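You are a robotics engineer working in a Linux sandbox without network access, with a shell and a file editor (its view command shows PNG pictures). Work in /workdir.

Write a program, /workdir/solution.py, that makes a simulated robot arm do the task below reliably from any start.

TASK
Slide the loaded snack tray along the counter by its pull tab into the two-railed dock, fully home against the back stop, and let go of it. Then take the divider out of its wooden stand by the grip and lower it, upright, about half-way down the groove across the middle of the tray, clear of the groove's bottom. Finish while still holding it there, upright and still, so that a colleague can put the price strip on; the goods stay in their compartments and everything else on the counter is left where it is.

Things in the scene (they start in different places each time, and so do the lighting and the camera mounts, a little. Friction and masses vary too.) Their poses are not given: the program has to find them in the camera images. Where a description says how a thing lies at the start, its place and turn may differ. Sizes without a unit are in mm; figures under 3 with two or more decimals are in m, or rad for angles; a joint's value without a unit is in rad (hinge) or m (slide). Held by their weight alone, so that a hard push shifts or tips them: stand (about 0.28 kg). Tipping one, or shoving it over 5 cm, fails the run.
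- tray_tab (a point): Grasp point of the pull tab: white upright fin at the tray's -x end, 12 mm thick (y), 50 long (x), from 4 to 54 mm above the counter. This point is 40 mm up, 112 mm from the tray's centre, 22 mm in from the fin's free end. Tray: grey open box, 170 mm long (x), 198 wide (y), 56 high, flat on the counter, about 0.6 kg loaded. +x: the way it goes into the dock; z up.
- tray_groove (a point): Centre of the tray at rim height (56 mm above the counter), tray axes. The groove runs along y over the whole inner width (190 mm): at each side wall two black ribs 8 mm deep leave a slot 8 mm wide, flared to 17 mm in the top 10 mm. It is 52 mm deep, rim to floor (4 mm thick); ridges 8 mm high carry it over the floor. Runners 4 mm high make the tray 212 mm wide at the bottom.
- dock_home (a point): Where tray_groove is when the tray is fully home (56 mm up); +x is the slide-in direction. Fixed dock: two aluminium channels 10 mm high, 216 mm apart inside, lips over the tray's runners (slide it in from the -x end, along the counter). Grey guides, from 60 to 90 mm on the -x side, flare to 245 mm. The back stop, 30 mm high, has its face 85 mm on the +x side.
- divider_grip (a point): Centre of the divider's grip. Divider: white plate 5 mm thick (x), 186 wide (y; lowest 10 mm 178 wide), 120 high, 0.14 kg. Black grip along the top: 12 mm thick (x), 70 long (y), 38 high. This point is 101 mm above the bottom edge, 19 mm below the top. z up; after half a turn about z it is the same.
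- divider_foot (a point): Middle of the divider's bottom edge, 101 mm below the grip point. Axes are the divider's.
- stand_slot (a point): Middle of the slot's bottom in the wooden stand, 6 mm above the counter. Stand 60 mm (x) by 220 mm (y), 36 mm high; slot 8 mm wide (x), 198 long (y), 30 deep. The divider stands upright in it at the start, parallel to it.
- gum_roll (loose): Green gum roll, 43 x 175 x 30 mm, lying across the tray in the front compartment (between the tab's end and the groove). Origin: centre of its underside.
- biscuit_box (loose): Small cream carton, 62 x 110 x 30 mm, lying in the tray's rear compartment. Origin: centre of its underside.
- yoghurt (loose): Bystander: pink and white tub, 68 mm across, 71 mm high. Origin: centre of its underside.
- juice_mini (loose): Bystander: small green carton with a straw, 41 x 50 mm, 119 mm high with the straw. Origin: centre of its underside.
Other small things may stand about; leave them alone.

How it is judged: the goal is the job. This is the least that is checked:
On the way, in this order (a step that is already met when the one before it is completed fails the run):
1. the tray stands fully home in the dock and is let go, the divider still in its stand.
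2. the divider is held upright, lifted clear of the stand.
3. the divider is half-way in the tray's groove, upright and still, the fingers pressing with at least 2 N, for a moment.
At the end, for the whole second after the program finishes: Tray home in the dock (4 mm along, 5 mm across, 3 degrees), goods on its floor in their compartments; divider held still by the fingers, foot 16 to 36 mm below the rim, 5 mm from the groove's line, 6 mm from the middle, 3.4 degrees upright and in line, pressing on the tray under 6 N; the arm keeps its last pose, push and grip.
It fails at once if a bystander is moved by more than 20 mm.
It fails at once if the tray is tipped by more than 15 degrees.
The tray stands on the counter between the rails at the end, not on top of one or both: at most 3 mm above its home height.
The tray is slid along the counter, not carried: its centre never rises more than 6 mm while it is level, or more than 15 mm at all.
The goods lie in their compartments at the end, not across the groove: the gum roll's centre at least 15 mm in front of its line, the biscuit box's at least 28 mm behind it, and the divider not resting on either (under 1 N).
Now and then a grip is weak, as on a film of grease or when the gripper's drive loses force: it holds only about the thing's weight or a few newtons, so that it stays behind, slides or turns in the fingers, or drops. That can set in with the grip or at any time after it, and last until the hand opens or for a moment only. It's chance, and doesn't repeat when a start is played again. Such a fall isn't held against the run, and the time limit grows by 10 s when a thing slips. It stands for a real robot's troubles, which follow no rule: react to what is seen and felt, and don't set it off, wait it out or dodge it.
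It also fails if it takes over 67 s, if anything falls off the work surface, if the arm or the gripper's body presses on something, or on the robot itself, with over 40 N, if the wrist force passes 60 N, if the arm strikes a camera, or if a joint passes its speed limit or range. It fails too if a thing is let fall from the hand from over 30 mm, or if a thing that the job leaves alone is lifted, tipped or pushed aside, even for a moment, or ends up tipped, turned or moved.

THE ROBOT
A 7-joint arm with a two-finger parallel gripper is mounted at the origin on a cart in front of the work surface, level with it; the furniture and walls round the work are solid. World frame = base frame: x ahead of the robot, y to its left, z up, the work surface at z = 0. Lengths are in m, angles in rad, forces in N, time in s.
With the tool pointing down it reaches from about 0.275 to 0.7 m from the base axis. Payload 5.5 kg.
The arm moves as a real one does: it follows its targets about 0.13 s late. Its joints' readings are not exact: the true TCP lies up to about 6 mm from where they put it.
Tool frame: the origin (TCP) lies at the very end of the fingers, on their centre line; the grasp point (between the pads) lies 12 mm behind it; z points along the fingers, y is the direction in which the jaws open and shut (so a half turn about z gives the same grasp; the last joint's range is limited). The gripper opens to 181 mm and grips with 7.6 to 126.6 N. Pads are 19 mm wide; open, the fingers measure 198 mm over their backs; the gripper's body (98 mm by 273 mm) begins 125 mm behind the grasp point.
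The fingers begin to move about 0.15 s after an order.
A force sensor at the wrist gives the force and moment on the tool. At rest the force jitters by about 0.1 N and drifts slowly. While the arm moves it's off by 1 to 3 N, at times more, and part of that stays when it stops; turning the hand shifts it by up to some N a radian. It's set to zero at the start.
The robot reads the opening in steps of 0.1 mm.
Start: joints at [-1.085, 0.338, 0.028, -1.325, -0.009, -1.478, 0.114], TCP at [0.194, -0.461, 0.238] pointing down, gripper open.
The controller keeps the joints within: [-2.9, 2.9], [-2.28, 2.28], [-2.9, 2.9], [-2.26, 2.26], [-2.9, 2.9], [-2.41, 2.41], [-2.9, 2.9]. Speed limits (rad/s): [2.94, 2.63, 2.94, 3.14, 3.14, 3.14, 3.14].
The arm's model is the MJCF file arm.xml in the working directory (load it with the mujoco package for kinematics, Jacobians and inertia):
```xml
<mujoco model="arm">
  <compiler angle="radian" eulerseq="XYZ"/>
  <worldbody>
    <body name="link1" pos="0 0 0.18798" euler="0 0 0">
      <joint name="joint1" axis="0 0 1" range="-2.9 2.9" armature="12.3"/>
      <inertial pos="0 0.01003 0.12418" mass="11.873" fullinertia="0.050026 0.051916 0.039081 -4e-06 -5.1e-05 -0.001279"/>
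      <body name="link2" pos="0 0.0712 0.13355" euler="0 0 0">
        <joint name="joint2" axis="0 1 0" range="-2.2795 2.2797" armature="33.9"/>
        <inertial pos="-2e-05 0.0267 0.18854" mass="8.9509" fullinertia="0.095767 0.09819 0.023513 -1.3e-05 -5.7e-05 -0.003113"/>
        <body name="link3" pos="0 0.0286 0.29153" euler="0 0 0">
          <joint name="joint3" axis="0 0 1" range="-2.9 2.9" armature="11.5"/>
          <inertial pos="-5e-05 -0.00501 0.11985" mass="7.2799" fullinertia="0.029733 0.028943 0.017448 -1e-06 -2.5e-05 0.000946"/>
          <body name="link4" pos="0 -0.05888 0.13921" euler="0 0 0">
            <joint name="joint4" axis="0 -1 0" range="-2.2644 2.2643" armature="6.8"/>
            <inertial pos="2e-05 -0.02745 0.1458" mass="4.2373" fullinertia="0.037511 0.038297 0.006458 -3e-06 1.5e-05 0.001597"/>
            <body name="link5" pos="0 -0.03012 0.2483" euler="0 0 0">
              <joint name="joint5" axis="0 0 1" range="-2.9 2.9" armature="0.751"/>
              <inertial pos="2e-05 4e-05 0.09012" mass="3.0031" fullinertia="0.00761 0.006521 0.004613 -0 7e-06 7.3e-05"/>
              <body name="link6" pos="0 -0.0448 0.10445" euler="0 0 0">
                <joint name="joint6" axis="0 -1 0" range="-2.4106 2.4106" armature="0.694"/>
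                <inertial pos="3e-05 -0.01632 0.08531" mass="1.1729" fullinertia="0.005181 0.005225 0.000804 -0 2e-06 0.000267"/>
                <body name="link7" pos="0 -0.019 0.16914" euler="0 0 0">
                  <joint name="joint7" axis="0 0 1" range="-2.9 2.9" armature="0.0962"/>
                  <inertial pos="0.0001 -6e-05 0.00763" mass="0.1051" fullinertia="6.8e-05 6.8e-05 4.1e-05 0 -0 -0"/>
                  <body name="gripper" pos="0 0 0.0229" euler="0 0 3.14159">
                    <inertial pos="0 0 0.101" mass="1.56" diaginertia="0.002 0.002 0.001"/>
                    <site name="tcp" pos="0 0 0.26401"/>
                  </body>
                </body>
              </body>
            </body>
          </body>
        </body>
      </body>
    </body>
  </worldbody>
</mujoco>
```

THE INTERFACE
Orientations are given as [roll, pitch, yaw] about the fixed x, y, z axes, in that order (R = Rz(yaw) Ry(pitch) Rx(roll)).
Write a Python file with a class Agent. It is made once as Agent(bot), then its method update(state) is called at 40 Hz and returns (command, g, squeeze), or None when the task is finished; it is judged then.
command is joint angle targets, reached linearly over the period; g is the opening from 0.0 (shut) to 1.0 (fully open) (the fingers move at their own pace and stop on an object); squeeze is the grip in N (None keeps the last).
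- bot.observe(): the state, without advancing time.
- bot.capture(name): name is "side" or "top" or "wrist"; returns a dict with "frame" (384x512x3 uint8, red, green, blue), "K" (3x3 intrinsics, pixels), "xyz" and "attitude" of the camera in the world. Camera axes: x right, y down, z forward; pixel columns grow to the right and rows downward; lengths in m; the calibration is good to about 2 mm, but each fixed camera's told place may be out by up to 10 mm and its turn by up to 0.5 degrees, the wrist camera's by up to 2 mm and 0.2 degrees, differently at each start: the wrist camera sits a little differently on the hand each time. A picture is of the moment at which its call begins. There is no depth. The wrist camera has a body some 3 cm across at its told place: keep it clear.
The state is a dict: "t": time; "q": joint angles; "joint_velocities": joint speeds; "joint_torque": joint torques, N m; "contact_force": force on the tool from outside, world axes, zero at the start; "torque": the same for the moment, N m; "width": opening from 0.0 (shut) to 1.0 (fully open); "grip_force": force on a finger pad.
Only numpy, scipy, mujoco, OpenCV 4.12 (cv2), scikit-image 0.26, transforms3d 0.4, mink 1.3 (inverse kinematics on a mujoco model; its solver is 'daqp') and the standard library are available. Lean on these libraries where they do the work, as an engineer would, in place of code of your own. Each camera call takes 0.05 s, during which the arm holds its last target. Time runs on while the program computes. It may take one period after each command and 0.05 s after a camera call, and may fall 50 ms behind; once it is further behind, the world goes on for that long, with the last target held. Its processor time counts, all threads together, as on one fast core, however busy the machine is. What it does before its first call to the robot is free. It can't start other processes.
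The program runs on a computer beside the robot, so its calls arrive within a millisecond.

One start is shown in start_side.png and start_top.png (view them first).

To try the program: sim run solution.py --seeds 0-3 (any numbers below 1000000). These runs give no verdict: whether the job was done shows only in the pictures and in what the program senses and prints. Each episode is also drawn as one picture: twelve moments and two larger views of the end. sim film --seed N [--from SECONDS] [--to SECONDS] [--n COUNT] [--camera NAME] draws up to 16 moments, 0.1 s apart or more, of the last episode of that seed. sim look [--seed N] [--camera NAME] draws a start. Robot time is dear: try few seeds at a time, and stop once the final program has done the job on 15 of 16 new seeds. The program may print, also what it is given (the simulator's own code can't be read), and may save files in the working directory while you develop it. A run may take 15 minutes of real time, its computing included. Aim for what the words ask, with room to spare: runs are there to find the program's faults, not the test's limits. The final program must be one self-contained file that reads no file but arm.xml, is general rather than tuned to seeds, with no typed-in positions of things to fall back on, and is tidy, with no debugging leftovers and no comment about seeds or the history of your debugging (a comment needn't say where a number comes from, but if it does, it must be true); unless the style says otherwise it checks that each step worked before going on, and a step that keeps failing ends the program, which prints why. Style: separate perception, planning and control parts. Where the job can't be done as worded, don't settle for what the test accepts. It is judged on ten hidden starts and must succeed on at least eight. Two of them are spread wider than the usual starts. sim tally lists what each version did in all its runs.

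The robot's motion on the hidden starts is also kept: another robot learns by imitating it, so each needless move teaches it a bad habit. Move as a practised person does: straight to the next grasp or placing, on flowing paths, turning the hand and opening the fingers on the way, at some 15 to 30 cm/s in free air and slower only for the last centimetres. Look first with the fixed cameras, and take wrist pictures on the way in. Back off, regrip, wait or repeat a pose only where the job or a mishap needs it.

View /workdir/start_side.png

View /workdir/start_top.png

```bash
cd /workdir; ls -la; sim --help; sim run --help; sim look --help; sim film --help; nproc; python -V; which python sim
```

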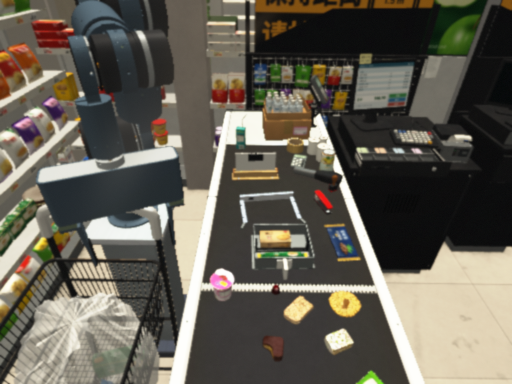

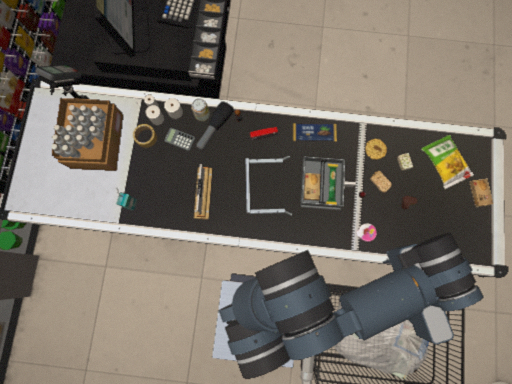

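```text
total 628
drwxr-xr-x  3 agent agent   4096 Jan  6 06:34 .
drwxr-xr-x 23 root  root    4096 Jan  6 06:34 ..
-rw-r--r--  1 agent agent   2426 Jan  1  1970 arm.xml
drwxr-xr-x  2 agent agent   4096 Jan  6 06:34 pics
-rw-r--r--  1 agent agent 280509 Jan  1  1970 start_side.png
-rw-r--r--  1 agent agent 342961 Jan  1  1970 start_top.png
usage: sim [-h] {run,look,film,tally} ...

positional arguments:
  {run,look,film,tally}

options:
  -h, --help            show this help message and exit
usage: sim run [-h] [--seeds SEEDS] [--film] program

positional arguments:
  program

options:
  -h, --help     show this help message and exit
  --seeds SEEDS
  --film
usage: sim look [-h] [--seed SEED] [--camera CAMERA]

options:
  -h, --help       show this help message and exit
  --seed SEED
  --camera CAMERA
usage: sim film [-h] [--seed SEED] [--from START] [--to STOP] [--n N]
                [--camera CAMERA]

options:
  -h, --help       show this help message and exit
  --seed SEED
  --from START
  --to STOP
  --n N
  --camera CAMERA
4
Python 3.13.15
/bin/python
/bin/sim
```

```bash
cd /workdir; ls pics; sim look --seed 1; sim look --seed 1 --camera wrist; sim look --seed 2 --camera top; sim tally; ls pics
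cat > probe.py <<'E'
import pickle, numpy as np, os, time
class Agent:
    def __init__(s,bot):
        s.bot=bot
        d={n:bot.capture(n) for n in ['side','top','wrist']}
        d['state']=bot.observe()
        np.set_printoptions(precision=4,suppress=True)
        for n in ['side','top','wrist']: print(n,{k:v for k,v in d[n].items() if k!='frame'})
        print(d['state'])
        os.makedirs('data',exist_ok=True)
        pickle.dump(d,open('data/start_%d.pkl'%time.time_ns(),'wb'))
    def update(s,st): return None
E
sim run probe.py --seeds 0-1; ls data pics
```

```text
picture: /workdir/pics/look_1.png
picture: /workdir/pics/look_2.png
picture: /workdir/pics/look_3.png
no runs yet
look_1.png
look_2.png
look_3.png
seed 0: ran (1.45 s)
  peaks (forces smoothed over 0.04 s; joint_speed as a share of its limit): {'wrist_N': 0.04, 'joint_speed': 0.0}
  printed:
    side {'K': array([[330.4009,   0.    , 255.6513],
           [  0.    , 330.4009, 195.41  ],
           [  0.    ,   0.    ,   1.    ]]), 'xyz': array([ 0.4855, -1.0391,  0.848 ]), 'attitude': array([-2.1889,  0.022 , -0.0379])}
    top {'K': array([[397.0654,   0.    , 260.1582],
           [  0.    , 397.0654, 186.7215],
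           [  0.    ,   0.    ,   1.    ]]), 'xyz': array([0.23  , 0.0524, 1.6333]), 'attitude': array([-2.9481, -0.0018, -1.5711])}
    wrist {'K': array([[384.1004,   0.    , 253.6136],
           [  0.    , 384.1004, 190.2869],
           [  0.    ,   0.    ,   1.    ]]), 'xyz': array([ 0.2261, -0.526 ,  0.481 ]), 'attitude': array([ 2.9366, -0.0011, -2.7437])}
    {'t': 0.15, 'q': array([-1.0852,  0.3387,  0.0281, -1.3255, -0.0092, -1.4785,  0.1141]), 'joint_velocities': array([-0.0019, -0.0009,  0.0002, -0.0014,  0.0014, -0.0004,  0.001 ]), 'joint_torque': array([ -0.0059, -55.079 ,  -3.3303,  35.9385,  -1.7187,   0.0204,
             0.0041]), 'contact_force': array([-0.0014,  0.0799, -0.0978]), 'torque': array([-0.0031, -0.0106,  0.0039]), 'grip_force': 0.0, 'width': 1.0003041362530414}
seed 1: ran (1.45 s)
  peaks (forces smoothed over 0.04 s; joint_speed as a share of its limit): {'wrist_N': 0.04, 'joint_speed': 0.0}
  printed:
    side {'K': array([[330.4009,   0.    , 255.6513],
           [  0.    , 330.4009, 195.41  ],
           [  0.    ,   0.    ,   1.    ]]), 'xyz': array([ 0.5032, -1.0346,  0.8717]), 'attitude': array([-2.2225,  0.0107, -0.0183])}
    top {'K': array([[397.0654,   0.    , 260.1582],
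           [  0.    , 397.0654, 186.7215],
           [  0.    ,   0.    ,   1.    ]]), 'xyz': array([0.2248, 0.0432, 1.6256]), 'attitude': array([-2.9683,  0.0009, -1.5897])}
    wrist {'K': array([[384.1004,   0.    , 253.6136],
           [  0.    , 384.1004, 190.2869],
           [  0.    ,   0.    ,   1.    ]]), 'xyz': array([ 0.2261, -0.526 ,  0.481 ]), 'attitude': array([ 2.9366, -0.0011, -2.7437])}
    {'t': 0.15, 'q': array([-1.0852,  0.3387,  0.0281, -1.3255, -0.0092, -1.4785,  0.1141]), 'joint_velocities': array([-0.0011, -0.    ,  0.0007,  0.0014, -0.0002,  0.0027,  0.0001]), 'joint_torque': array([ -0.0003, -55.0725,  -3.3315,  35.9497,  -1.7209,   0.0123,
            -0.0012]), 'contact_force': array([ 0.0739,  0.0033, -0.0324]), 'torque': array([-0.0041,  0.0013, -0.0039]), 'grip_force': 0.0, 'width': 1.0003041362530414}
2 run
data:
start_1799217295791554401.pkl
start_1799217296658245363.pkl

pics:
look_1.png
look_2.png
look_3.png
```

View /workdir/pics/look_1.png

View /workdir/pics/look_2.png

View /workdir/pics/look_3.png

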